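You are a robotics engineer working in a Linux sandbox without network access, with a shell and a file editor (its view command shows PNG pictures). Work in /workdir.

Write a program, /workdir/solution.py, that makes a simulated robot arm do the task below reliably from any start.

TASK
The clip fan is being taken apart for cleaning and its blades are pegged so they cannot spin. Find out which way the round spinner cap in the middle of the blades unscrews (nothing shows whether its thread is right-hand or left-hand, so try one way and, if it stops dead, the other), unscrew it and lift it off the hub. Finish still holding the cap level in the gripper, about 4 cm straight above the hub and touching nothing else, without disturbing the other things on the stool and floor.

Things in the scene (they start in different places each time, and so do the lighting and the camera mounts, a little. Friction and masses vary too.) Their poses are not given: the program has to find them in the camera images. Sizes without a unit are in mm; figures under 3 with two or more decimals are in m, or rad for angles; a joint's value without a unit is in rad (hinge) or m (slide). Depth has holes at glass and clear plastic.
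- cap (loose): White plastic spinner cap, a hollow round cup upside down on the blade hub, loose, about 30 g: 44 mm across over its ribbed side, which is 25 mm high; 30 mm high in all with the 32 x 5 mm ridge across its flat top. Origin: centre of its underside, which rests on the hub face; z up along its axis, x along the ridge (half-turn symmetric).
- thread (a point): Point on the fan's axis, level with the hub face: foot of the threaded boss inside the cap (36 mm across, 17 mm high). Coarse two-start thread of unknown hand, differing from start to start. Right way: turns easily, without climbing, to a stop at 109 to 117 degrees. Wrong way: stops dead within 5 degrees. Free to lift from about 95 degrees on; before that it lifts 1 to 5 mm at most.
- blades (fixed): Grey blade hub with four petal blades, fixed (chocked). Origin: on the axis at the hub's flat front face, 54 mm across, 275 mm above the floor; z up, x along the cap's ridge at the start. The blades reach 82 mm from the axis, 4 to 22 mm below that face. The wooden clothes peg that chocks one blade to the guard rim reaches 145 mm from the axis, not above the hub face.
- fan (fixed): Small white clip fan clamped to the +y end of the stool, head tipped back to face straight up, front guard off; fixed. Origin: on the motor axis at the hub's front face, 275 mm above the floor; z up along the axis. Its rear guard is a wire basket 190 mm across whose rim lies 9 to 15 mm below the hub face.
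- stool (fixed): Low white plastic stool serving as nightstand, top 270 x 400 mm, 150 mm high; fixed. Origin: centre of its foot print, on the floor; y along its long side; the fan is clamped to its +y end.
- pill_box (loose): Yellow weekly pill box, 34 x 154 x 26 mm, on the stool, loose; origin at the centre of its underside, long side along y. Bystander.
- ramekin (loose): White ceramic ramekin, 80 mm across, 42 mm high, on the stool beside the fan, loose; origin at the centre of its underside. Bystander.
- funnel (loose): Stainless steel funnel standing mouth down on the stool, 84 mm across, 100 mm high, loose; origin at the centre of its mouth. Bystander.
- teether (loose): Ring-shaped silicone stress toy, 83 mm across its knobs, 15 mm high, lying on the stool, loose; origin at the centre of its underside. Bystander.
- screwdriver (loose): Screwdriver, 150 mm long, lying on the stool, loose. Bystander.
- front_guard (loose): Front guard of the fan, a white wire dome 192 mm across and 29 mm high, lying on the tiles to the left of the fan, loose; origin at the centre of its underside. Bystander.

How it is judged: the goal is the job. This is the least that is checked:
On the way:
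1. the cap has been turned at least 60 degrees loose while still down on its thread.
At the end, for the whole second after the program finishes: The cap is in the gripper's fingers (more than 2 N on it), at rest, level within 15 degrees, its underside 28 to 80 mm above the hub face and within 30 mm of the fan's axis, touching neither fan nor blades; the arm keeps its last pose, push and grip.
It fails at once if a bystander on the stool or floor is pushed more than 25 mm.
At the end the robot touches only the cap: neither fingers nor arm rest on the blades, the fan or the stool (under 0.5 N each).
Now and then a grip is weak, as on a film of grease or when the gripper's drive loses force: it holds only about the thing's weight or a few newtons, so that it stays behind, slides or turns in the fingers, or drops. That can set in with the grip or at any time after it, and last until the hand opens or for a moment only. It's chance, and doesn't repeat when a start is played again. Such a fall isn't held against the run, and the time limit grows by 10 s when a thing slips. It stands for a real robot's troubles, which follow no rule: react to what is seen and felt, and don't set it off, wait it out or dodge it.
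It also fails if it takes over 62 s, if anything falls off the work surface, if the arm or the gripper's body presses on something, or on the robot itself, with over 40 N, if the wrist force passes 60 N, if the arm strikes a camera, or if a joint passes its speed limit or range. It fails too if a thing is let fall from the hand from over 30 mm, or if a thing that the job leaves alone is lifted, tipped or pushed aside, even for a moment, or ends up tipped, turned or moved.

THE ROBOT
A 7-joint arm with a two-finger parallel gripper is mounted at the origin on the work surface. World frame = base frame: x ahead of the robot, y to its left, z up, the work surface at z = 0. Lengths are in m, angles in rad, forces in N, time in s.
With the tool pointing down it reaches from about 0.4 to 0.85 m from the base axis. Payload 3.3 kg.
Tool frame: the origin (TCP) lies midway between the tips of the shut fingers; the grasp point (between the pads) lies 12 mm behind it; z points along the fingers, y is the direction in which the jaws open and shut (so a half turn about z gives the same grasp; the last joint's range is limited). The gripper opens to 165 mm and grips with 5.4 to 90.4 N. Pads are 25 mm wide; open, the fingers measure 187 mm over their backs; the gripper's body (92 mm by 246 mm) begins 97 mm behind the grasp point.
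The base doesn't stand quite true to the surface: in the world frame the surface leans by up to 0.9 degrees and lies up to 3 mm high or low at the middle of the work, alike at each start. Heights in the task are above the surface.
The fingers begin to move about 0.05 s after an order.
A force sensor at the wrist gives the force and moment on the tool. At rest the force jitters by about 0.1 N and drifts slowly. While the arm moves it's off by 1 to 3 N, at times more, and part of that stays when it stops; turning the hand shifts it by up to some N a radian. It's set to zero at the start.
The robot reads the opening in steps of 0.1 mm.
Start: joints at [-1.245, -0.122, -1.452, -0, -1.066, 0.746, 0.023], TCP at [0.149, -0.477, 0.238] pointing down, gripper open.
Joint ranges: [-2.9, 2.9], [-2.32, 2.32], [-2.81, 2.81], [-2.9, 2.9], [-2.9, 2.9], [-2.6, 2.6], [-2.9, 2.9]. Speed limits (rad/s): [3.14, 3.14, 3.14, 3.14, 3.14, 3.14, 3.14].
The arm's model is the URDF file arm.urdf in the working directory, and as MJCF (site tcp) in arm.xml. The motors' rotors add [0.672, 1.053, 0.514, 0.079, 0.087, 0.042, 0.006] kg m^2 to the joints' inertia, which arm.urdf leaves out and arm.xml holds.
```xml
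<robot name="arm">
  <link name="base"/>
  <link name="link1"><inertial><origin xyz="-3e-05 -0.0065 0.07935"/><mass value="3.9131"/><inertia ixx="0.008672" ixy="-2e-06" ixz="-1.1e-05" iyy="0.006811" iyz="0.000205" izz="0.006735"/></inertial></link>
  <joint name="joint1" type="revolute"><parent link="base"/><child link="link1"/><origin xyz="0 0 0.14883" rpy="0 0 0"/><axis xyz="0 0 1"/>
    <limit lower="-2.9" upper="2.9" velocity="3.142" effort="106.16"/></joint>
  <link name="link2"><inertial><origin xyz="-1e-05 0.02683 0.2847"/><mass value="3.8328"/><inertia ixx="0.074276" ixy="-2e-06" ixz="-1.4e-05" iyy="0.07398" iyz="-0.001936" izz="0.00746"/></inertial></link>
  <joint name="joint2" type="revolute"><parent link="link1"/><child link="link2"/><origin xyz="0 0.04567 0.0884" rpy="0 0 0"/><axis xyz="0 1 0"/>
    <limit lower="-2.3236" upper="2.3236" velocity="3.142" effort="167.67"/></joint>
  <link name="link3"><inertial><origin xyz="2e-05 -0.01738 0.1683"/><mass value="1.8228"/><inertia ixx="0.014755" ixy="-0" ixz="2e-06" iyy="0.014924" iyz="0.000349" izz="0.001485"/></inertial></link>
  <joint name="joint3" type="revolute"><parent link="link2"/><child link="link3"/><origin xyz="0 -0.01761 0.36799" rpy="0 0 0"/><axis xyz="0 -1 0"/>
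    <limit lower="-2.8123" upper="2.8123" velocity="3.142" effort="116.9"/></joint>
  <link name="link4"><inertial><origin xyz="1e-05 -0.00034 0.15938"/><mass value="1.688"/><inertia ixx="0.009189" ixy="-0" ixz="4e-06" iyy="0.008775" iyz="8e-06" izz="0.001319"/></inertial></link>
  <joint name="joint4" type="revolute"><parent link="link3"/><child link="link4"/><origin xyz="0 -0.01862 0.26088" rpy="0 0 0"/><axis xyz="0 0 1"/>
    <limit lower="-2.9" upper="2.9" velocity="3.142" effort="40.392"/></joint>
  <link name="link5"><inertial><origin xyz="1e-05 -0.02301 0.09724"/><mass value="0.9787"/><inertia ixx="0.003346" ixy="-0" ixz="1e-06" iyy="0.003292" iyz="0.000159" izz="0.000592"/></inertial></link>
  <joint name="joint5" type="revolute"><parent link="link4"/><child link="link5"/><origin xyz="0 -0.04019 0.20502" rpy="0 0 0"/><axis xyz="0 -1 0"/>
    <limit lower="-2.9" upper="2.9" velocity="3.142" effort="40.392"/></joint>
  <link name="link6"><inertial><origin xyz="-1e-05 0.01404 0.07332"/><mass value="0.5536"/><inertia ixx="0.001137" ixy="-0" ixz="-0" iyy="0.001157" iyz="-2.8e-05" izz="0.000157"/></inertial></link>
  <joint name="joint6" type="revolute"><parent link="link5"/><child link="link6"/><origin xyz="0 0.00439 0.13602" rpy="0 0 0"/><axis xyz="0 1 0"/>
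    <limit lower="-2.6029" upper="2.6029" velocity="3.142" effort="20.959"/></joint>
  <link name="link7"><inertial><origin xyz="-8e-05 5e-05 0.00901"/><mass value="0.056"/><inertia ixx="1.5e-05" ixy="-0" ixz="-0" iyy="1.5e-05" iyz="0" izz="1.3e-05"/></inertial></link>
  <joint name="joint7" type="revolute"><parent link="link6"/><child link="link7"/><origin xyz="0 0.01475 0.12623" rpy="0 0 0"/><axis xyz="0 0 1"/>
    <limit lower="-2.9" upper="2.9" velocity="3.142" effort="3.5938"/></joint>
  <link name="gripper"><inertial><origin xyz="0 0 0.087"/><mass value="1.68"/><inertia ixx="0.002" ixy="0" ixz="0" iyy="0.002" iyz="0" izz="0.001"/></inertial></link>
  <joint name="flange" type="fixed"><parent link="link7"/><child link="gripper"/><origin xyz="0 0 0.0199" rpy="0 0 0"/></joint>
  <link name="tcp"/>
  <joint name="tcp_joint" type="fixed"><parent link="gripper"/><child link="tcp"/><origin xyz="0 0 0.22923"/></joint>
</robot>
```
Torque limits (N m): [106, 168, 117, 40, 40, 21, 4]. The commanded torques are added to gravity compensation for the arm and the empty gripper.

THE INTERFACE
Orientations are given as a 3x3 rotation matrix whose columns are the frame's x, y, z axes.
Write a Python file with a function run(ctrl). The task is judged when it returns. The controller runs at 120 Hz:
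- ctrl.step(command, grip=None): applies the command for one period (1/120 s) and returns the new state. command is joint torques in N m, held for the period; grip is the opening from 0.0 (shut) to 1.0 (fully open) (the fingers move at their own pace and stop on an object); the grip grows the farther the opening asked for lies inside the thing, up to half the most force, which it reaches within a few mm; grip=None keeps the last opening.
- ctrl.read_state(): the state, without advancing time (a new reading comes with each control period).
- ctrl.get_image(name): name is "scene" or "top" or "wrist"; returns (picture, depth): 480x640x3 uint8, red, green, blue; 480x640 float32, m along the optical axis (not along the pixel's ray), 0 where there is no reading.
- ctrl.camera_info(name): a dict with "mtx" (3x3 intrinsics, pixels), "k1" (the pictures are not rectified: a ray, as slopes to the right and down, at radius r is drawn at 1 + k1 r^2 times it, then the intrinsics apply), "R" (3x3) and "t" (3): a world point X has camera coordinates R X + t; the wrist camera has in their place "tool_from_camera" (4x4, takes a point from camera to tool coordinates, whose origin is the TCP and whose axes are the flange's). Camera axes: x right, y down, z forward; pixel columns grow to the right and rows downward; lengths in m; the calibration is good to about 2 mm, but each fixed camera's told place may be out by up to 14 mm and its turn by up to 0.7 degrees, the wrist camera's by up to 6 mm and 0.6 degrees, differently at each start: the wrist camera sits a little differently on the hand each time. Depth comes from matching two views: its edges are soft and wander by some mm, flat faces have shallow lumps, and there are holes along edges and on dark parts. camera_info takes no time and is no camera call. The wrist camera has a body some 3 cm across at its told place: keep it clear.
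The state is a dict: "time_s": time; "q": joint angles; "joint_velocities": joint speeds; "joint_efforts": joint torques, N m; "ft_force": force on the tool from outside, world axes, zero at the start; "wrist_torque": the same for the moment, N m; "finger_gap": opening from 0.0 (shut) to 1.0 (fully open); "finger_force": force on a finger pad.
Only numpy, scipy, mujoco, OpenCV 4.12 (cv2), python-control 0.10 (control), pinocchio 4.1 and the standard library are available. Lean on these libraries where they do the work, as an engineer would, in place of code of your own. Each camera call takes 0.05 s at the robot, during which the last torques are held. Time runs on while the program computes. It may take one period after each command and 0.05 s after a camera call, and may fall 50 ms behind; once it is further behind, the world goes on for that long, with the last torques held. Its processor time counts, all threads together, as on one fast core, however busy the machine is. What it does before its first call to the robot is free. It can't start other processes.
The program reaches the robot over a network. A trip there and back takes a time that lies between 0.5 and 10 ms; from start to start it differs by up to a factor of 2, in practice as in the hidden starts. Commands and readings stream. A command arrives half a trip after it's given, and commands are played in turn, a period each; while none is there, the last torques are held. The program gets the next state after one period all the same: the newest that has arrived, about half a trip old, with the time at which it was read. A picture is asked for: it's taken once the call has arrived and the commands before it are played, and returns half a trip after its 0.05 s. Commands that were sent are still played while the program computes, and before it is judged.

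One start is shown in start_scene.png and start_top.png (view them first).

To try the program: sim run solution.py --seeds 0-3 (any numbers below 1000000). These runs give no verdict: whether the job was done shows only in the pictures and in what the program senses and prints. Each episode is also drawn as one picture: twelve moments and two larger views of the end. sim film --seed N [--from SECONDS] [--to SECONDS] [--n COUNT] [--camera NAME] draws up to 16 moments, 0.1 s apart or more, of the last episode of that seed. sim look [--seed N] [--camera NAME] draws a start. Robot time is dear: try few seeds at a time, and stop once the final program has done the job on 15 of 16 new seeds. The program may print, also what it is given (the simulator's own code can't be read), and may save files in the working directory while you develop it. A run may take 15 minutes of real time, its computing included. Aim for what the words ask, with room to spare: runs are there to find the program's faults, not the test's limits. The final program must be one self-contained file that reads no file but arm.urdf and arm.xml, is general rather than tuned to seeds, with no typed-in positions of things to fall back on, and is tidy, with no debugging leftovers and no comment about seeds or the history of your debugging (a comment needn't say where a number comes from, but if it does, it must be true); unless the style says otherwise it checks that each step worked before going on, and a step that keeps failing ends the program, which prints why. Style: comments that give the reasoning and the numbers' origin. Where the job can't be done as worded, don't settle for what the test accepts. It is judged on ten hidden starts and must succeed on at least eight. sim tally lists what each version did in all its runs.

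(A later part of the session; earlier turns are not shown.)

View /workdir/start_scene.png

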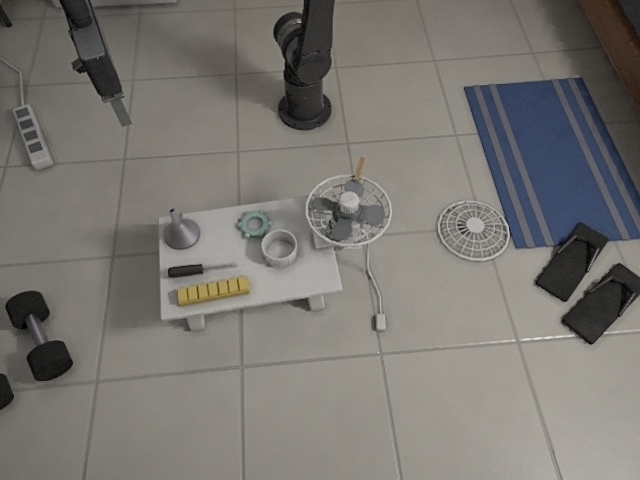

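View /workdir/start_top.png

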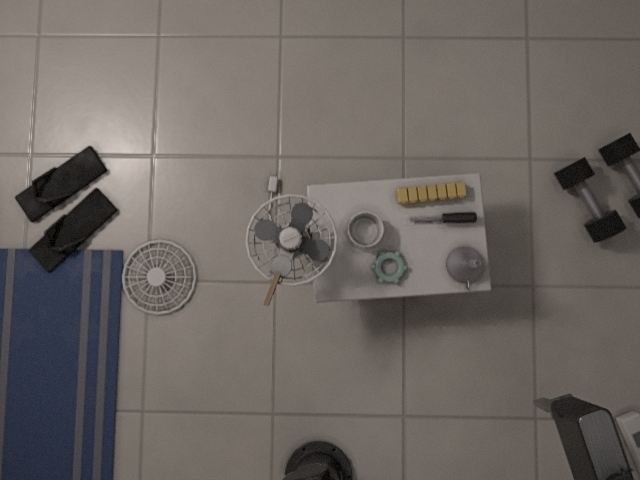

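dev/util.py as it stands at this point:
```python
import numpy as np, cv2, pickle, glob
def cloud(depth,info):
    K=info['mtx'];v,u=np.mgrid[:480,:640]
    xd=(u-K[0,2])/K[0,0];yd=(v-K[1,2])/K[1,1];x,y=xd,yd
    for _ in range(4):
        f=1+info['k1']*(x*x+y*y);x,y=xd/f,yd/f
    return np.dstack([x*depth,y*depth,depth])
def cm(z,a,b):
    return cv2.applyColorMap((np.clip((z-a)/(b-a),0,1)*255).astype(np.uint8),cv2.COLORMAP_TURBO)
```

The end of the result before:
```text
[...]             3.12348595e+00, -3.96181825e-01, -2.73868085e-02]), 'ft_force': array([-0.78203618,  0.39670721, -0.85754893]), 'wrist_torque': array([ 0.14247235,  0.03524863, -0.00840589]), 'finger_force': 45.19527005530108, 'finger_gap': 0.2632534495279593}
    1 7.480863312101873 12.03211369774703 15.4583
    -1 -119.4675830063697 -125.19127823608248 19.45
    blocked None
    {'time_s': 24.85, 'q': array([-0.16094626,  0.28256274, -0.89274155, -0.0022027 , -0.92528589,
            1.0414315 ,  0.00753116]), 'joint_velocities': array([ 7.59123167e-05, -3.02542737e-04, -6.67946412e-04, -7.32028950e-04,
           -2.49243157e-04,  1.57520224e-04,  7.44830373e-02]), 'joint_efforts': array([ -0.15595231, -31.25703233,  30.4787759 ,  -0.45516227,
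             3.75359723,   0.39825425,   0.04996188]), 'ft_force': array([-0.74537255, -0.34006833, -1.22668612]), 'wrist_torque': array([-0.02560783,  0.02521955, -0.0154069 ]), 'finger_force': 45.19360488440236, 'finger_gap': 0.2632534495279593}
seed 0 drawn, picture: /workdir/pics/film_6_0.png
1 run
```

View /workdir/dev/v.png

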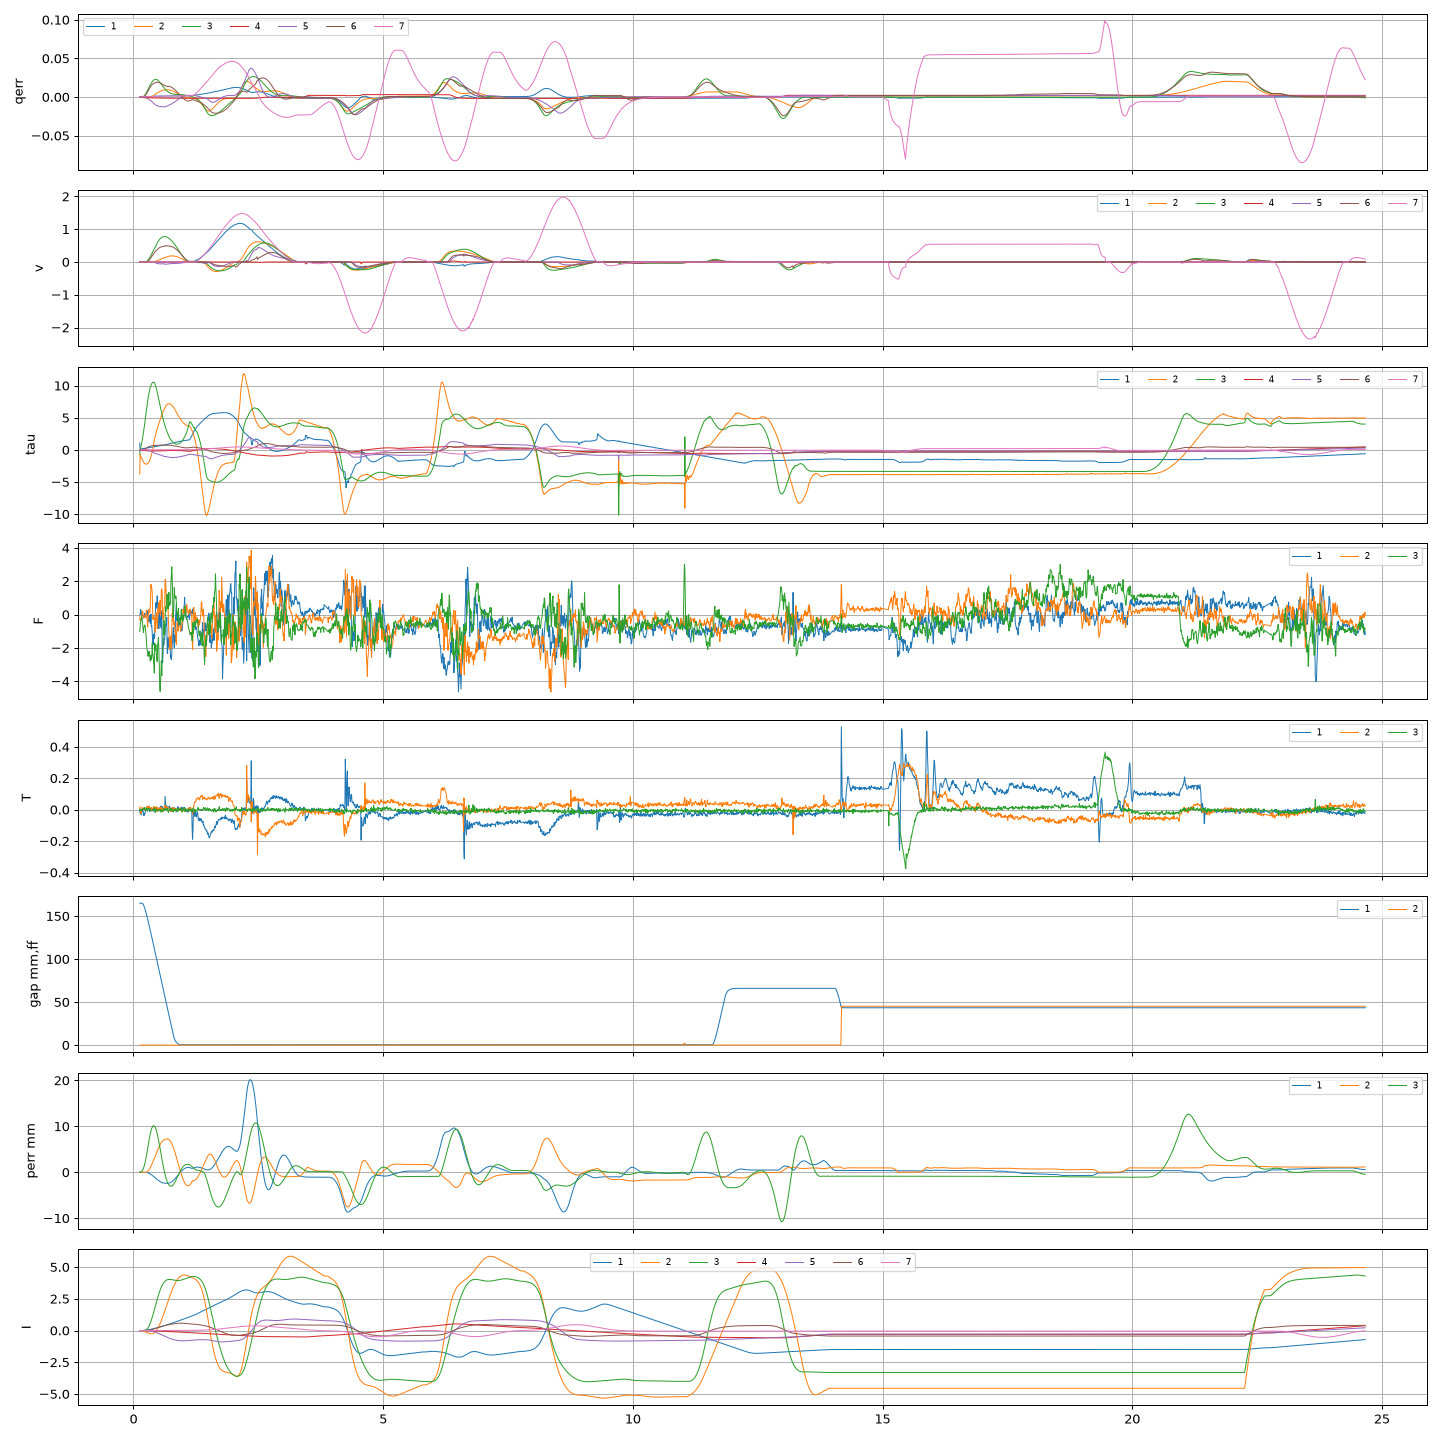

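```bash
cd /workdir/dev; cat > fr.py <<'E'
import pickle,glob,os,numpy as np,mujoco,sys
from scipy.signal import savgol_filter as sg
m=mujoco.MjModel.from_xml_path('../arm.xml');d=mujoco.MjData(m)
for f in sorted(glob.glob('p1_*.pkl'),key=os.path.getmtime)[-int(sys.argv[1]):]:
  L=pickle.load(open(f,'rb'))['log'];L=L[L[:,36]<1]
  v=sg(L[:,15:22],15,3,axis=0);a=sg(L[:,15:22],15,3,deriv=1,delta=1/120,axis=0);tau=sg(np.roll(L[:,22:29],1,0),15,3,axis=0);r=[];G=[]
  for i in range(len(L)):
    d.qpos[:]=L[i,1:8];d.qvel[:]=0;d.qacc[:]=0;mujoco.mj_inverse(m,d);g=d.qfrc_inverse.copy()
    d.qvel[:]=v[i];d.qacc[:]=a[i];mujoco.mj_inverse(m,d);r.append(tau[i]-(d.qfrc_inverse-g));G.append(g)
  r=np.array(r);G=np.array(G)
  for j in range(7):
    k=abs(v[:,j])>.02
    if k.sum()<20:print(j+1,'no data',r[:,j].min(),r[:,j].max());continue
    A=np.c_[np.sign(v[k,j]),v[k,j],np.ones(k.sum())];x=np.linalg.lstsq(A,r[k,j],rcond=None)[0]
    A2=np.c_[A,np.sign(v[k,j])*abs(G[k,j])];x2=np.linalg.lstsq(A2,r[k,j],rcond=None)[0]
    print(j+1,k.sum(),x.round(3),np.std(A@x-r[k,j]).round(3),x2.round(3),np.std(A2@x2-r[k,j]).round(3),abs(G[:,j]).mean().round(1))
E
python fr.py 1
cat > a1.py <<'E'
from util import *
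import os
D=pickle.load(open(sorted(glob.glob('p1_*.pkl'),key=os.path.getmtime)[-1],'rb'))
c=(D['c0']+D['c2'])/2;A=[];B=[]
for n,tag,(im,de),i,(x,R) in D['views']:
    if n=='wrist':
        T=i['tool_from_camera'];Rc=R@T[:3,:3];tc=R@T[:3,3]+x;h=80
    else: Rc=i['R'].T;tc=-Rc@i['t'];h=40
    P=cloud(de,i)@Rc.T+tc;q=i['mtx']@(Rc.T@(c-tc));u,v=(q[:2]/q[2]).astype(int)
    s=np.s_[v-h:v+h,u-h:u+h];z=np.where(de>0,P[...,2],0)
    a=cv2.resize(im[s][...,::-1],(320,320),interpolation=cv2.INTER_CUBIC);cv2.putText(a,n+tag,(5,20),0,.6,(0,255,255))
    lim=(.29,.315) if tag[0]=='v' else (.26,.37)
    A.append(np.vstack([a,cv2.resize(cm(z[s],*lim),(320,320),interpolation=0)]))
while len(A)%7:A.append(A[0]*0)
cv2.imwrite('v.png',np.vstack([np.hstack(A[i:i+7]) for i in range(0,len(A),7)]))
E
python a1.py
```

View /workdir/dev/v.png

View /workdir/pics/film_6_0.png

```text
1 625 [ 1.785  1.826 -0.022] 0.462 [ 1.785  1.826 -0.022  0.   ] 0.462 0.0
2 685 [ 4.929  1.513 -0.083] 0.453 [ 2.647  2.044 -0.034  0.07 ] 0.142 33.0
3 917 [ 3.92   1.531 -0.005] 0.166 [ 3.150e-01  1.638e+00 -1.000e-03  1.380e-01] 0.143 26.1
4 22 [ 0.129 11.152  0.102] 0.166 [-7.427 12.914  0.083  7.6  ] 0.162 1.0
5 503 [0.829 0.719 0.002] 0.062 [ 0.903  0.709  0.003 -0.021] 0.061 3.4
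6 851 [0.405 0.608 0.   ] 0.036 [ 0.407  0.626  0.001 -0.13 ] 0.036 0.0
7 926 [0.042 0.281 0.001] 0.011 [4.20000e-02 2.81000e-01 1.00000e-03 8.28329e+02] 0.011 0.0
```

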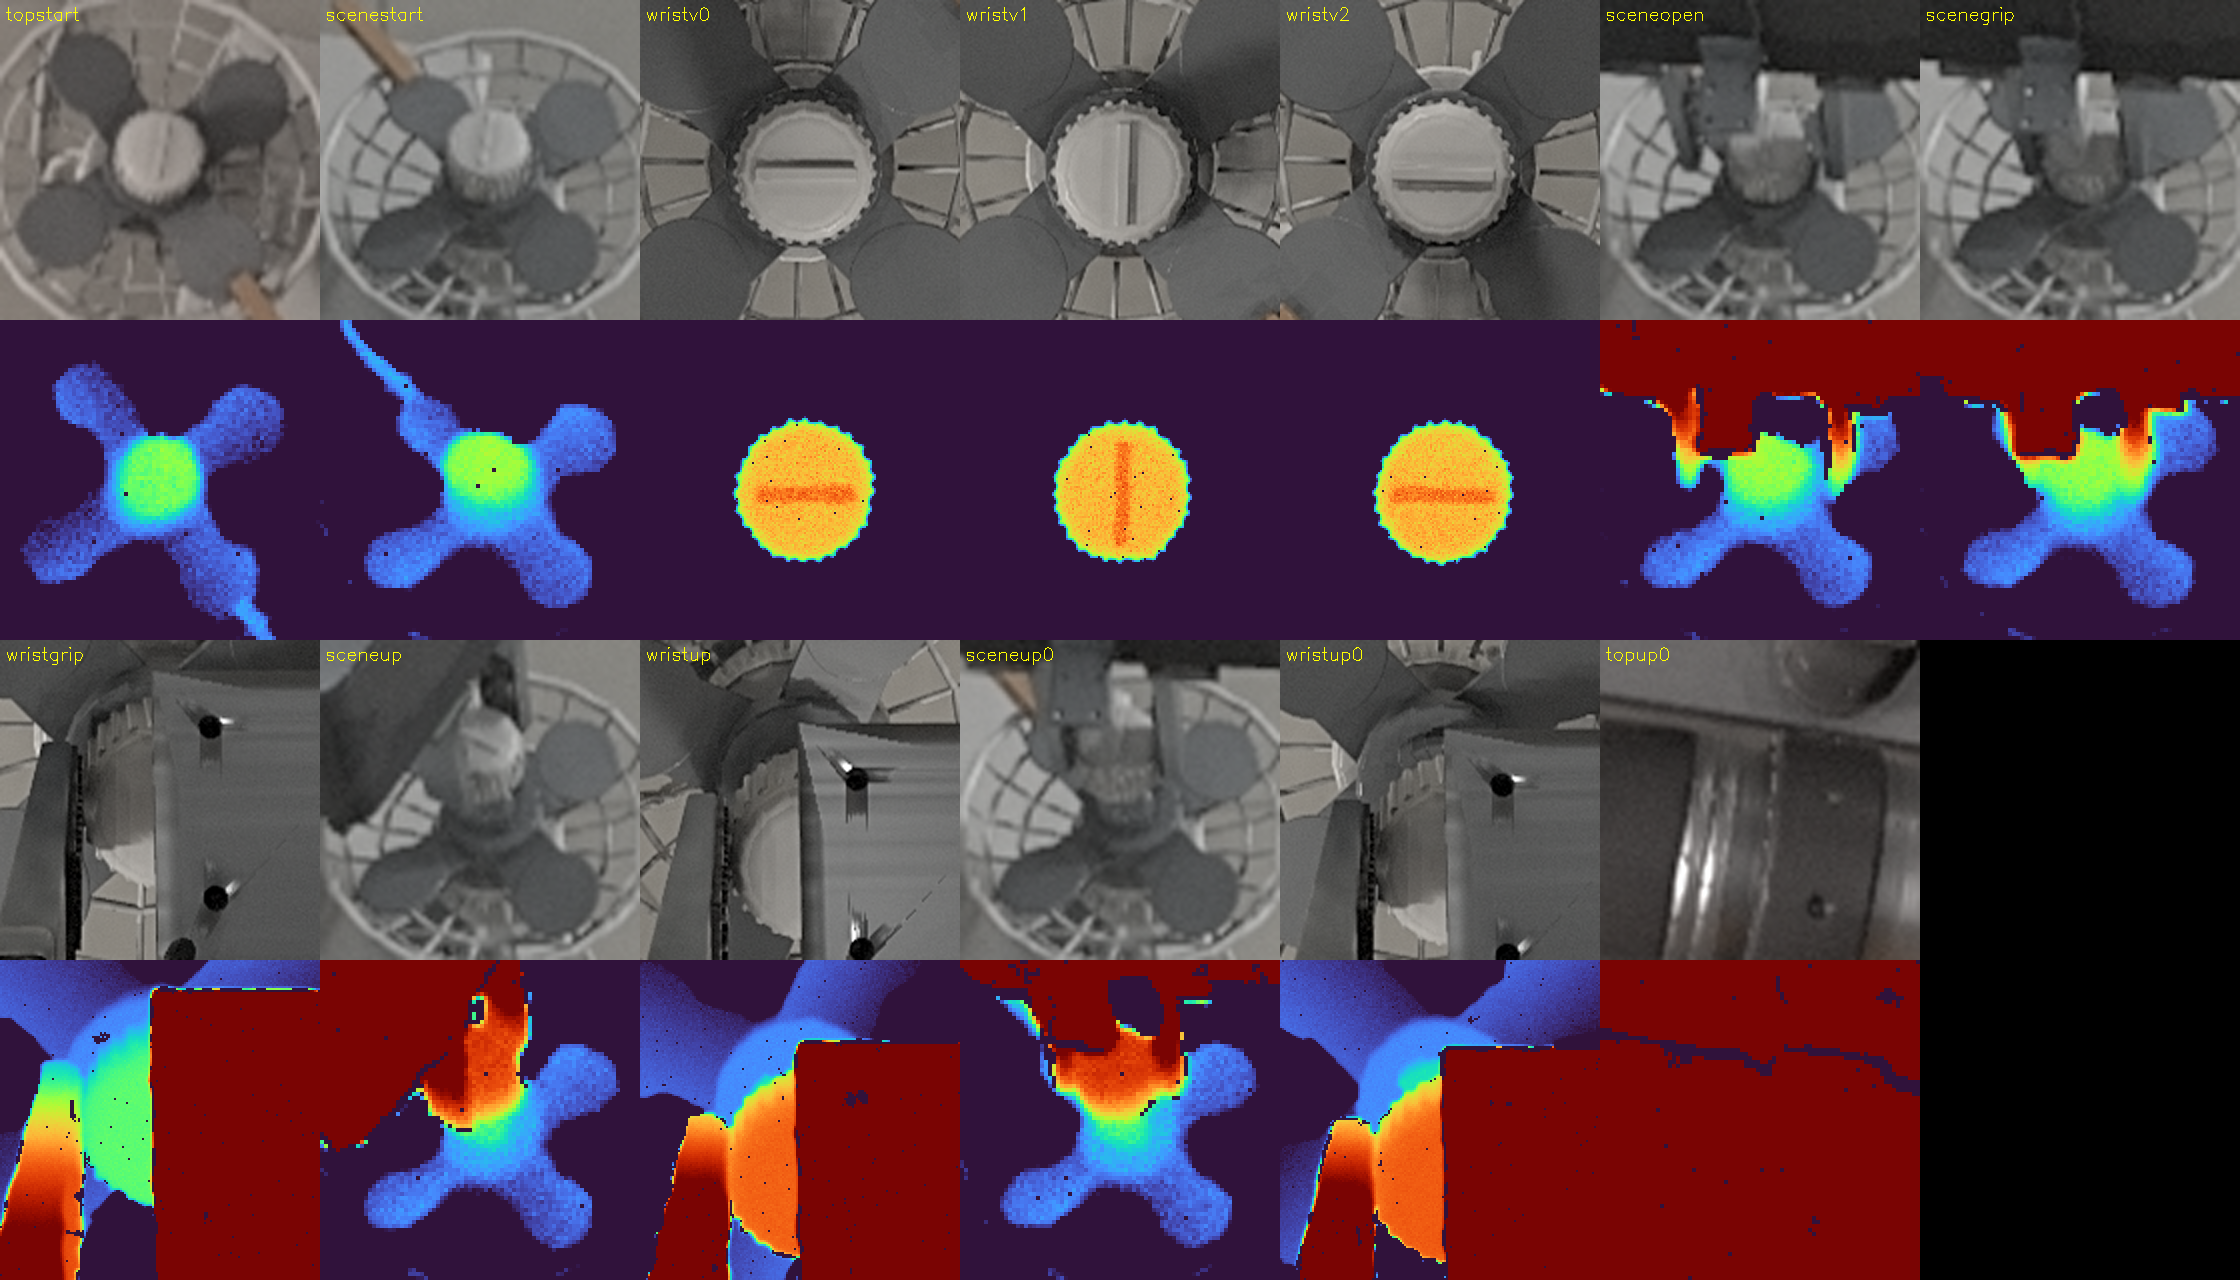

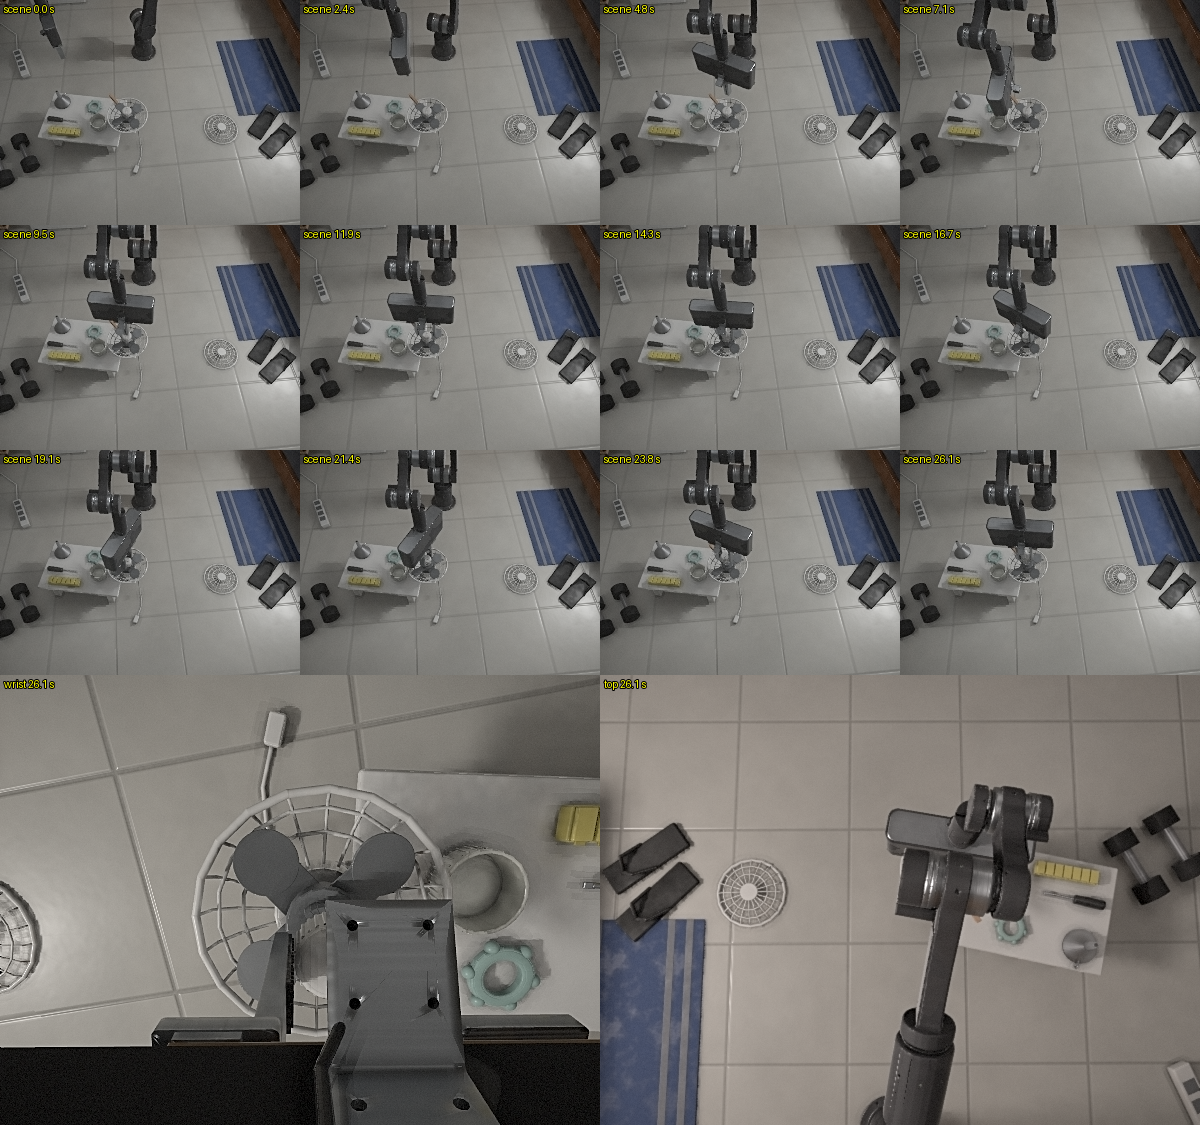

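```bash
cd /workdir; cat > solution.py <<'E'
"""Unscrew the fan's spinner cap and hold it 4 cm above the hub.

The top camera finds the cap roughly, the wrist camera and one touch find it exactly.
The hand grips it from above, feels which way it turns, turns it to its stop and lifts it.
Each step is checked; after a slip the hand lets go, looks again and takes a new grip.
Units are m, rad, N and s. Turns are about the world's z axis, anticlockwise from above.
"""
from collections import namedtuple

import cv2
import mujoco
import numpy as np
from scipy.spatial.transform import Rotation

DT = 1 / 120
UP = np.array([0.0, 0.0, 1.0])
DEG = np.pi / 180

# Sizes from the task description.
HUB_HEIGHT = 0.275
CAP_RADIUS = 0.022
CAP_SIDE = 0.025            # underside to flat top
RIDGE_HEIGHT = 0.005
FULL_OPENING = 0.165

GRIP_DEPTH = 0.018          # fingertips below the flat top, which leaves 7 mm to the hub face
OPEN_GAP = 0.066            # 11 mm clear on either side of the cap
GRIP_GAP = 0.036            # far enough in for a 45 N grip, too wide to catch the 32 mm ridge
FIRM_GRIP = 20.0            # under about half the usual force the grip counts as failing
LIFT = 0.042
HOVER = 0.020               # fingertips above the flat top when passing over the cap
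VIEW_HEIGHT = 0.050         # the same when looking, which puts the camera 26 cm from the cap
CONTACT_FORCE = 6.0         # twice the force sensor's error in motion
SNAG_FORCE = 12.0           # a free cap weighs 0.3 N
STOP_TORQUE = 0.25          # the cap was measured to turn with about 0.02 N m
TURN_SPEED = 0.7
LOOSE_ANGLE = 100 * DEG     # the right stop is at 109 degrees or more, the wrong one under 5
SLIP_ANGLE = 132 * DEG      # the stops are 122 degrees apart at most; the rest is wind-up
BACK_OFF = 7 * DEG          # from the stop to the middle of the range where the cap is free
ATTEMPTS = 4

Cap = namedtuple("Cap", "top normal ridge")     # centre and normal of the flat top, ridge's yaw
Hold = namedtuple("Hold", "x z tilt")           # the flat top in the tool's x-z plane


class StepFailed(Exception):
    """A step's check did not pass; the message says why."""


def unit(v):
    return v / np.linalg.norm(v)


def rotation(vector):
    return Rotation.from_rotvec(vector).as_matrix()


def rotvec(matrix):
    return Rotation.from_matrix(matrix).as_rotvec()


def tool_down(yaw):
    c, s = np.cos(yaw), np.sin(yaw)
    return np.array([[c, s, 0.0], [s, -c, 0.0], [0.0, 0.0, -1.0]])


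class Arm:
    """Follows a tool pose (p, R) by inverse kinematics and joint torque control."""

    # The joints are elastic and ring near 30 Hz if damped hard over the network's delay,
    # so KD is held to about 40 /s times the rotor inertia, and KP to what that can damp.
    KP = np.array([300.0, 480.0, 260.0, 45.0, 50.0, 28.0, 4.5])
    KD = np.array([28.0, 44.0, 22.0, 3.2, 3.6, 1.8, 0.24])
    INTEGRAL_RATE = 2.0
    # Friction fitted to recorded moves (joint 4, which hardly moves, is taken as joint 5).
    # Only a share is fed forward, because too much would make the joints hunt.
    COULOMB = np.array([1.8, 4.9, 3.9, 0.8, 0.8, 0.4, 0.04])
    VISCOUS = np.array([1.8, 1.5, 1.5, 0.7, 0.7, 0.6, 0.28])
    FRICTION_SHARE = 0.8
    LAG = 2 * DT            # from a reading to the effect of the command based on it

    def __init__(self, ctrl):
        self.model = mujoco.MjModel.from_xml_path("arm.xml")
        self.model.opt.gravity[:] = 0           # the robot compensates gravity itself
        self.data = mujoco.MjData(self.model)
        self.ctrl = ctrl
        self.state = ctrl.read_state()
        self.q = np.array(self.state["q"])
        self.v = np.zeros(7)
        self.integral = np.zeros(7)
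        self.p, self.R = self.pose()
        self.opening = FULL_OPENING
        self.yielding = False   # set while the cap is on its thread: no winding up against it

    @property
    def force(self):
        return np.array(self.state["ft_force"])

    @property
    def gap(self):
        return self.state["finger_gap"] * FULL_OPENING

    def kinematics(self, q):
        self.data.qpos[:] = q
        mujoco.mj_kinematics(self.model, self.data)
        mujoco.mj_comPos(self.model, self.data)
        jacobian = np.zeros((6, 7))
        mujoco.mj_jacSite(self.model, self.data, jacobian[:3], jacobian[3:], 0)
        return self.data.site_xpos[0].copy(), self.data.site_xmat[0].reshape(3, 3).copy(), jacobian

    def pose(self):
        """The measured pose of the tool."""
        return self.kinematics(self.state["q"])[:2]

    def step(self, p, R):
        """Track the pose (p, R), which must be close to the last one, for one period."""
        self.p, self.R = p, R
        p_last, R_last, J = self.kinematics(self.q)
        twist = np.r_[p - p_last, rotvec(R @ R_last.T)] / DT
        v = J.T @ np.linalg.solve(J @ J.T + 1e-6 * np.eye(6), twist)
        a = np.clip((v - self.v) / DT, -8, 8)
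        self.q, self.v = self.q + v * DT, v

        self.data.qvel[:], self.data.qacc[:] = v, a
        mujoco.mj_inverse(self.model, self.data)
        error = self.q - v * self.LAG - self.state["q"]
        heading = v             # the way in which each joint has to overcome its friction
        if not self.yielding:
            heading = v + 4 * error
            self.integral += self.INTEGRAL_RATE * self.KP * error * DT
        friction = self.FRICTION_SHARE * self.COULOMB * np.tanh(heading / 0.008) + self.VISCOUS * v
        self.send(self.data.qfrc_inverse + friction + self.integral + self.KP * error
                  + self.KD * (v - self.state["joint_velocities"]))

    def send(self, torques):
        self.state = self.ctrl.step(torques, self.opening / FULL_OPENING)

    def move(self, p, R, speed=0.25, until=None):
        """Move in a straight line with minimum jerk; True if until() ended the move early."""
        p0, R0 = self.p, self.R
        turn = rotvec(R @ R0.T)
        distance = np.linalg.norm(p - p0)
        # This profile peaks at 1.875 times its mean speed and 5.8 distance / duration^2.
        duration = max(1.875 * distance / speed, np.sqrt(5.8 * distance / 1.0),
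                       1.875 * np.linalg.norm(turn) / 1.8, 0.3)
        for u in np.linspace(0, 1, int(duration / DT) + 1)[1:]:
            s = u ** 3 * (10 - 15 * u + 6 * u * u)
            self.step(p0 + s * (p - p0), rotation(s * turn) @ R0)
            if until and until():
                self.halt()
                return True
        return False

    def halt(self):
        """Make the present pose the goal, so that the arm does not push on."""
        self.q = np.array(self.state["q"])
        self.v = np.zeros(7)
        self.p, self.R = self.pose()

    def wait(self, seconds, until=None):
        for _ in range(round(seconds / DT)):
            self.step(self.p, self.R)
            if until and until():
                return True
        return False

    def settle(self):
        """Wait, for a second at most, until the tool rests within 0.7 mm of its goal."""
        self.wait(0.1)
        self.wait(0.9, lambda: np.linalg.norm(self.pose()[0] - self.p) < 0.0007
                  and np.abs(self.state["joint_velocities"]).max() < 0.02)

    def pushed(self, direction, limit):
        """A test for: the force along direction has grown by limit since now."""
        start = self.force
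        return lambda: (self.force - start) @ direction > limit

    def depth_points(self, camera):
        """Points seen by a camera, in its own frame, with NaN in the holes."""
        self.send(np.zeros(7))      # torques are held meanwhile; with none, friction holds still
        depth = self.ctrl.get_image(camera)[1]
        self.state = self.ctrl.read_state()
        info = self.ctrl.camera_info(camera)
        K = info["mtx"]
        x, y = np.meshgrid((np.arange(depth.shape[1]) - K[0, 2]) / K[0, 0],
                           (np.arange(depth.shape[0]) - K[1, 2]) / K[1, 1])
        z = np.where(depth > 0, cv2.medianBlur(depth, 3), np.nan)
        scale = z / (1 + info["k1"] * (x * x + y * y))      # undistorts to first order in k1
        return np.dstack([x * scale, y * scale, z])


def find_cap_from_top(points):
    """The cap's top in the top camera's world points: a small patch standing on the blades."""
    x, y, z = np.moveaxis(points, 2, 0)
    reach = np.hypot(x, y)
    # The height band allows for the camera's 14 mm and 0.7 degrees, and for the floor.
    band = (np.abs(z - HUB_HEIGHT - CAP_SIDE) < 0.035) & (reach > 0.3) & (reach < 0.9)
    count, labels = cv2.connectedComponents(band.astype(np.uint8))
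    cloud = points[(z > 0.2) & (reach > 0.2)]
    best, best_support = None, 0
    for label in np.flatnonzero(np.bincount(labels.ravel(), minlength=count)[1:] > 100) + 1:
        blob = points[labels == label]
        top = np.median(blob[blob[:, 2] >= np.sort(blob[:, 2])[-100]], axis=0)
        near = cloud[np.linalg.norm(cloud[:, :2] - top[:2], axis=1) < 0.08]
        rise = near[:, 2] - top[2]
        # The robot's own parts cross the band too, but they go on upwards.
        support = np.sum((rise < -0.02) & (rise > -0.055)) - 10 * np.sum(rise > 0.015)
        if support > best_support:
            top[:2] = near[np.abs(rise) < 0.01, :2].mean(axis=0)
            best, best_support = top, support
    return best


def fit_cap(patch):
    """The Cap if this smooth patch of points is a 44 mm disc with a ridge, else None."""
    flat = patch
    for tolerance in (0.003, 0.0015, 0.001, 0.001):     # sheds the ridge and the soft edge
        centre = flat.mean(axis=0)
        normal = np.linalg.eigh(np.cov(flat.T))[1][:, 0]
        normal = normal * np.sign(normal[2])
        flat = patch[np.abs((patch - centre) @ normal) < tolerance]
        if len(flat) < len(patch) / 3:
            return None
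    across = unit(np.cross(normal, [1.0, 0.0, 0.0]))
    axes = np.array([np.cross(across, normal), across])
    height = (patch - centre) @ normal
    xy = (patch[height > -0.003] - centre) @ axes.T
    height = height[height > -0.003]

    outline = cv2.convexHull((xy * 1000).astype(np.float32))
    if len(outline) < 5:
        return None
    middle, diameters, _ = cv2.fitEllipse(outline)
    # The patch lacks the soft edge, so it is a little smaller than the cap.
    if not 37 < min(diameters) <= max(diameters) < 47:
        return None
    middle = np.array(middle) / 1000

    inner = np.linalg.norm(xy - middle, axis=1) < 0.015
    angles = np.arange(180) * DEG
    offsets = (xy[inner] - middle) @ np.array([-np.sin(angles), np.cos(angles)])
    weights = np.exp(-0.5 * (offsets / 0.002) ** 2)
    crest = height[inner] @ weights / (weights.sum(axis=0) + 1e-9)
    # Depth matching flattens the 5 mm ridge to about 2 mm.
    if crest.max() - np.median(crest) < 0.0005:
        return None
    return Cap(centre + middle @ axes, normal, angles[crest.argmax()])


def find_cap_from_wrist(points, near):
    """The Cap within 15 cm of a point, in world points seen from above, or None."""
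    inside = np.linalg.norm(points - near, axis=2) < 0.15
    z = np.where(inside, points[..., 2], 0).astype(np.float32)
    # Pixels are 0.6 mm apart: a step of 3 mm among neighbours is an edge, not a slope.
    step = cv2.morphologyEx(z, cv2.MORPH_GRADIENT, np.ones((3, 3), np.uint8))
    _, labels, stats, _ = cv2.connectedComponentsWithStats(
        (inside & (step < 0.003)).astype(np.uint8), connectivity=4)
    areas = stats[1:, cv2.CC_STAT_AREA]
    caps = [fit_cap(points[labels == label])
            for label in np.flatnonzero((areas > 1200) & (areas < 6000)) + 1]
    return max((cap for cap in caps if cap), key=lambda cap: cap.top[2], default=None)


def find_hold(points):
    """The Hold, from tool-frame points, or None if the cap is not between the fingers.

    The camera's bracket hides all but a sliver of the flat top beside one finger. Between
    flat pads the cap can only shift in x and z and tip about y, and the sliver shows all three.
    """
    x, y, z = np.moveaxis(points, 2, 0)
    xz = points[(np.abs(x) < 0.035) & (np.abs(y) < 0.019) & (z > -0.04) & (z < 0.003)][:, ::2]
    if len(xz) < 60:
        return None
    best = np.zeros(len(xz), bool)
    for tilt in np.arange(-45, 46, 3) * DEG:            # the line that holds the most points
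        offset = xz @ [np.sin(tilt), np.cos(tilt)]
        ordered = np.sort(offset)
        start = ordered[np.argmax(np.searchsorted(ordered, ordered + 0.002) - np.arange(len(xz)))]
        on_line = (offset >= start) & (offset < start + 0.002)
        if on_line.sum() > best.sum():
            best = on_line
    ends = np.percentile(xz[best, 0], [2, 98])
    if best.sum() < 60 or ends[1] - ends[0] < 0.015:
        return None
    slope, intercept = np.polyfit(*xz[best].T, 1)
    return Hold(ends.mean(), intercept + slope * ends.mean(), -np.arctan(slope))


class Job:
    def __init__(self, ctrl):
        self.arm = Arm(ctrl)
        self.camera = np.array(ctrl.camera_info("wrist")["tool_from_camera"])
        self.yaw = None         # of the tool with the last joint in mid-range
        self.seat = None        # centre of the cap's flat top when it is down on the hub
        self.first_ridge = None
        self.way = 1            # the common right-hand thread is tried first

    # Seeing

    def wrist_points(self):
        """The wrist camera's points in the tool frame."""
        return self.arm.depth_points("wrist") @ self.camera[:3, :3].T + self.camera[:3, 3]

    def look_from_top(self):
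        info = self.arm.ctrl.camera_info("top")
        for _ in range(3):
            top = find_cap_from_top((self.arm.depth_points("top") - info["t"]) @ info["R"])
            if top is not None:
                return top
        raise StepFailed("the top camera does not show the cap")

    def look(self, near, yaw):
        """Find the cap with the camera straight above a point, where the bracket hides nothing."""
        arm, R = self.arm, tool_down(yaw)
        arm.move(near + VIEW_HEIGHT * UP - R[:, :2] @ self.camera[:2, 3], R, speed=0.6)
        arm.settle()
        for _ in range(3):
            points = self.wrist_points()
            p, R = arm.pose()
            cap = find_cap_from_wrist(points @ R.T + p, near)
            if cap:
                return cap
            arm.wait(0.3)
        raise StepFailed("the wrist camera does not show the cap lying top up on the fan")

    def survey(self):
        """Locate the seated cap to about a millimetre and correct the wrist camera's place."""
        arm = self.arm
        rough = self.look_from_top()
        self.yaw = np.arctan2(rough[1], rough[0]) + np.pi
        arm.opening = 0.0
        # The fan is the tallest thing about: rise above it before swinging over.
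        arm.move(np.r_[arm.p[:2], rough[2] + VIEW_HEIGHT + 0.02], arm.R, speed=0.4)

        # The camera's error turns with the hand and the cap does not, so two views part them.
        yaws = (self.yaw - np.pi / 2, self.yaw)
        first = self.look(rough, yaws[0])
        cap = self.look(first.top, yaws[1])
        R1, R2 = (tool_down(yaw)[:2, :2] for yaw in yaws)
        error = np.linalg.solve(R2 - R1, (cap.top - first.top)[:2])
        if np.linalg.norm(error) > 0.012:       # the mount explains 6 mm + 0.6 degrees: 9 mm
            raise StepFailed("two views of the cap disagree")
        seat = cap.top - np.r_[R2 @ error, 0.0]

        seat[2] = self.touch_ridge(seat) - RIDGE_HEIGHT
        self.camera[:3, 3] -= np.r_[error, seat[2] - cap.top[2]]
        self.seat, self.first_ridge = seat, cap.ridge
        return cap._replace(top=seat)

    def touch_ridge(self, top):
        """The ridge's height by touch, since the camera's may be 6 mm out."""
        arm, R = self.arm, tool_down(self.yaw)
        expected = top[2] + RIDGE_HEIGHT
        for _ in range(2):
            arm.move(top + HOVER * UP, R)
            arm.settle()
            touched = arm.move(top - 0.012 * UP, R, speed=0.03, until=arm.pushed(UP, CONTACT_FORCE))
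            height = arm.p[2]
            arm.move(top + HOVER * UP, R)
            if touched and abs(height - expected) < 0.010:
                return height
        raise StepFailed("the fingertips did not meet the cap where the camera shows it")

    # Handling

    def cap_between_fingers(self):
        return abs(self.arm.gap - 2 * CAP_RADIUS) < 0.003

    def grip_failing(self):
        return not self.cap_between_fingers() or self.arm.state["finger_force"] < FIRM_GRIP

    def is_seated(self, cap):
        return np.linalg.norm(cap.top - self.seat) < 0.004 and cap.normal[2] > np.cos(6 * DEG)

    def grip(self, cap):
        """Take the cap by its ribbed side, coming down along its axis."""
        arm, R = self.arm, tool_down(self.yaw)
        if self.is_seated(cap):
            top = self.seat
        else:
            top = cap.top
            lean = np.cross(UP, cap.normal)
            if np.linalg.norm(lean) > np.sin(4 * DEG):
                # Jaws along the level diameter, so that neither finger dips to the blades.
                jaws = unit(lean) * np.copysign(1, lean @ R[:, 1])
                R = np.column_stack([np.cross(jaws, -cap.normal), jaws, -cap.normal])
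        axis = -R[:, 2]
        arm.opening = OPEN_GAP
        arm.move(top + HOVER * axis, R)
        if not arm.wait(1.0, lambda: abs(arm.gap - OPEN_GAP) < 0.003):
            raise StepFailed("the fingers did not open")
        if arm.move(top - GRIP_DEPTH * axis, R, speed=0.07, until=arm.pushed(axis, SNAG_FORCE)):
            raise StepFailed("the fingers met something on the way down")
        arm.settle()
        arm.opening = GRIP_GAP
        arm.yielding = True
        arm.wait(0.8, lambda: not self.grip_failing())
        arm.wait(0.15)
        if self.grip_failing():
            raise StepFailed("the fingers have no firm grip on the cap")

    def turn_to_stop(self, most):
        """Turn in self.way until the torque tells of a stop; returns the angle the hand made."""
        arm = self.arm
        p, R0, R_measured = arm.p, arm.R, arm.pose()[1]
        torque0 = arm.state["wrist_torque"][2]
        angle = speed = 0.0
        while self.way * (torque0 - arm.state["wrist_torque"][2]) < STOP_TORQUE:
            if angle > most or self.grip_failing():
                arm.halt()
                raise StepFailed("the grip slipped or weakened while turning the cap")
            speed = min(speed + 3 * DT, TURN_SPEED)
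            angle += speed * DT
            arm.step(p, rotation(self.way * angle * UP) @ R0)
        made = self.way * rotvec(arm.pose()[1] @ R_measured.T)[2]
        # Ease off to just short of the stop.
        arm.move(p, rotation(self.way * (made - BACK_OFF) * UP) @ R0)
        arm.wait(0.1)
        return made

    def unscrew(self, cap):
        """Turn the gripped cap to its loose stop, finding the thread's hand on the way."""
        # The ridge tells what earlier grips achieved, but only up to half a turn: the cap
        # must be between the tight stop and the loose one in the way last tried.
        done = (self.way * (cap.ridge - self.first_ridge) + 30 * DEG) % np.pi - 30 * DEG
        if done + self.turn_to_stop(SLIP_ANGLE - done) > LOOSE_ANGLE:
            return
        if done > 15 * DEG:
            raise StepFailed("the cap jammed part of the way round")
        self.way = -self.way
        if self.turn_to_stop(SLIP_ANGLE) < LOOSE_ANGLE:
            raise StepFailed("the cap stops early both ways")

    def look_at_hold(self):
        for _ in range(2):
            hold = find_hold(self.wrist_points())
            if hold:
                return hold
        raise StepFailed("the cap is not seen between the fingers")

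    def check_hold(self, before):
        """Any shift in the fingers means that the grip is not to be trusted."""
        now = self.look_at_hold()
        if np.hypot(now.x - before.x, now.z - before.z) > 0.0025 or abs(now.tilt - before.tilt) > 4 * DEG:
            raise StepFailed("the cap shifted in the fingers")
        if self.grip_failing():
            raise StepFailed("the grip weakened")

    def tool_pose_for(self, hold, height):
        """The pose that puts the cap, so held, level on the fan's axis at a height above the hub."""
        jaws = self.arm.R[:, 1]
        R = tool_down(np.arctan2(jaws[0], -jaws[1])) @ rotation([0.0, -hold.tilt, 0.0])
        return self.seat + height * UP - R @ [hold.x, 0.0, hold.z], R

    def lift(self):
        arm = self.arm
        hold = self.look_at_hold()
        arm.wait(0.05)
        snagged = arm.pushed(-UP, SNAG_FORCE)
        arm.yielding = False
        goal = self.seat[2] + LIFT - GRIP_DEPTH
        if arm.move(np.r_[arm.p[:2], max(goal, arm.p[2] + 0.02)], arm.R, speed=0.06,
                    until=lambda: snagged() or self.grip_failing()):
            raise StepFailed("the cap snagged or slipped while being lifted")
        # A cap picked up from anywhere but its seat has yet to be levelled and centred.
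        p, R = self.tool_pose_for(hold, LIFT)
        if np.linalg.norm(p - arm.p) > 0.004 or abs(hold.tilt) > 4 * DEG or arm.R[2, 2] > -np.cos(2 * DEG):
            arm.move(p, R, speed=0.1)
        arm.settle()
        self.check_hold(hold)

    def let_go(self):
        """Set the cap down if it is still in the fingers, open them and rise clear."""
        arm = self.arm
        arm.yielding = False
        if self.cap_between_fingers() and arm.p[2] > self.seat[2] - GRIP_DEPTH + 0.003:
            hold = find_hold(self.wrist_points())
            if hold:
                height = arm.p[2] - hold.z - self.seat[2]
                if height > 0.02:       # above the 17 mm boss: free to be lined up with it
                    arm.move(*self.tool_pose_for(hold, height), speed=0.1)
                    arm.settle()
            arm.move(np.r_[arm.p[:2], self.seat[2] - GRIP_DEPTH], arm.R, speed=0.05,
                     until=arm.pushed(UP, CONTACT_FORCE))
        arm.opening = OPEN_GAP
        arm.wait(0.8, lambda: arm.gap > OPEN_GAP - 0.005)
        arm.move(np.r_[arm.p[:2], self.seat[2] + VIEW_HEIGHT], arm.R)

    def run(self):
        cap = self.survey()
        for attempt in range(1, ATTEMPTS + 1):
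            try:
                self.grip(cap)
                if self.is_seated(cap):
                    self.unscrew(cap)
                self.lift()
                return
            except StepFailed as failure:
                print(f"Attempt {attempt}: {failure}.")
            self.let_go()
            cap = self.look(self.seat, self.yaw)
        raise StepFailed(f"{ATTEMPTS} attempts failed")


def run(ctrl):
    job = Job(ctrl)
    try:
        job.run()
    except StepFailed as failure:
        print(f"Giving up: {failure}.")
    else:
        hand = "right" if job.way > 0 else "left"
        print(f"The cap ({hand}-hand thread) is off and held above the hub.")
    job.arm.wait(2 * DT)
E
cat > dev/a2.py <<'E'
import sys;sys.path.insert(0,'..')
from util import *
import os,time,solution as S
def pts(de,i):
    class C:
        get_image=lambda s,n:(None,de); camera_info=lambda s,n:i; read_state=lambda s:None
    a=S.Arm.__new__(S.Arm);a.ctrl=C();a.send=lambda t:0
    return a.depth_points('x')
for f in glob.glob('p0_*'):
    (im,de),i=pickle.load(open(f,'rb'))['top'];t=time.time();print(S.find_cap_from_top((pts(de,i)-i['t'])@i['R']),time.time()-t)
D=pickle.load(open(sorted(glob.glob('p1_*.pkl'),key=os.path.getmtime)[-1],'rb'))
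for n,tag,(im,de),i,(x,R) in D['views']:
    if n!='wrist':continue
    t=time.time();T=i['tool_from_camera'];P=pts(de,i)@T[:3,:3].T+T[:3,3]
    print(tag,S.find_cap_from_wrist(P@R.T+x,D['c0']) if tag[0]=='v' else S.find_hold(P-[.003,0,-.0045]),time.time()-t)
E
cd dev; python a2.py
```

```text
[ 0.59897447 -0.101141    0.31065435] 0.030573368072509766
[0.49407914 0.09316334 0.29951415] 0.015425920486450195
[ 0.64436159 -0.11333746  0.30994127] 0.015717029571533203
v0 Cap(top=array([ 0.63971631, -0.11205807,  0.30660674]), normal=array([-0.00687326,  0.00314499,  0.99997143]), ridge=np.float64(2.949606435870417)) 0.060100555419921875
v1 Cap(top=array([ 0.63634003, -0.1150807 ,  0.3066143 ]), normal=array([0.01013098, 0.00242276, 0.99994575]), ridge=np.float64(2.949606435870417)) 0.03659415245056152
v2 Cap(top=array([ 0.64008022, -0.11866142,  0.30666896]), normal=array([0.01351574, 0.02072183, 0.99969392]), ridge=np.float64(2.949606435870417)) 0.03524494171142578
grip Hold(x=np.float64(-0.00012159696951353789), z=np.float64(-0.01747669646492049), tilt=np.float64(0.0067248372090860445)) 0.018470048904418945
up Hold(x=np.float64(-0.0002918955250925002), z=np.float64(-0.017475210392510904), tilt=np.float64(0.004937316509545983)) 0.014573097229003906
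up0 Hold(x=np.float64(-1.4743884070260796e-05), z=np.float64(-0.01748984050431103), tilt=np.float64(0.00876686354404067)) 0.017942190170288086
```

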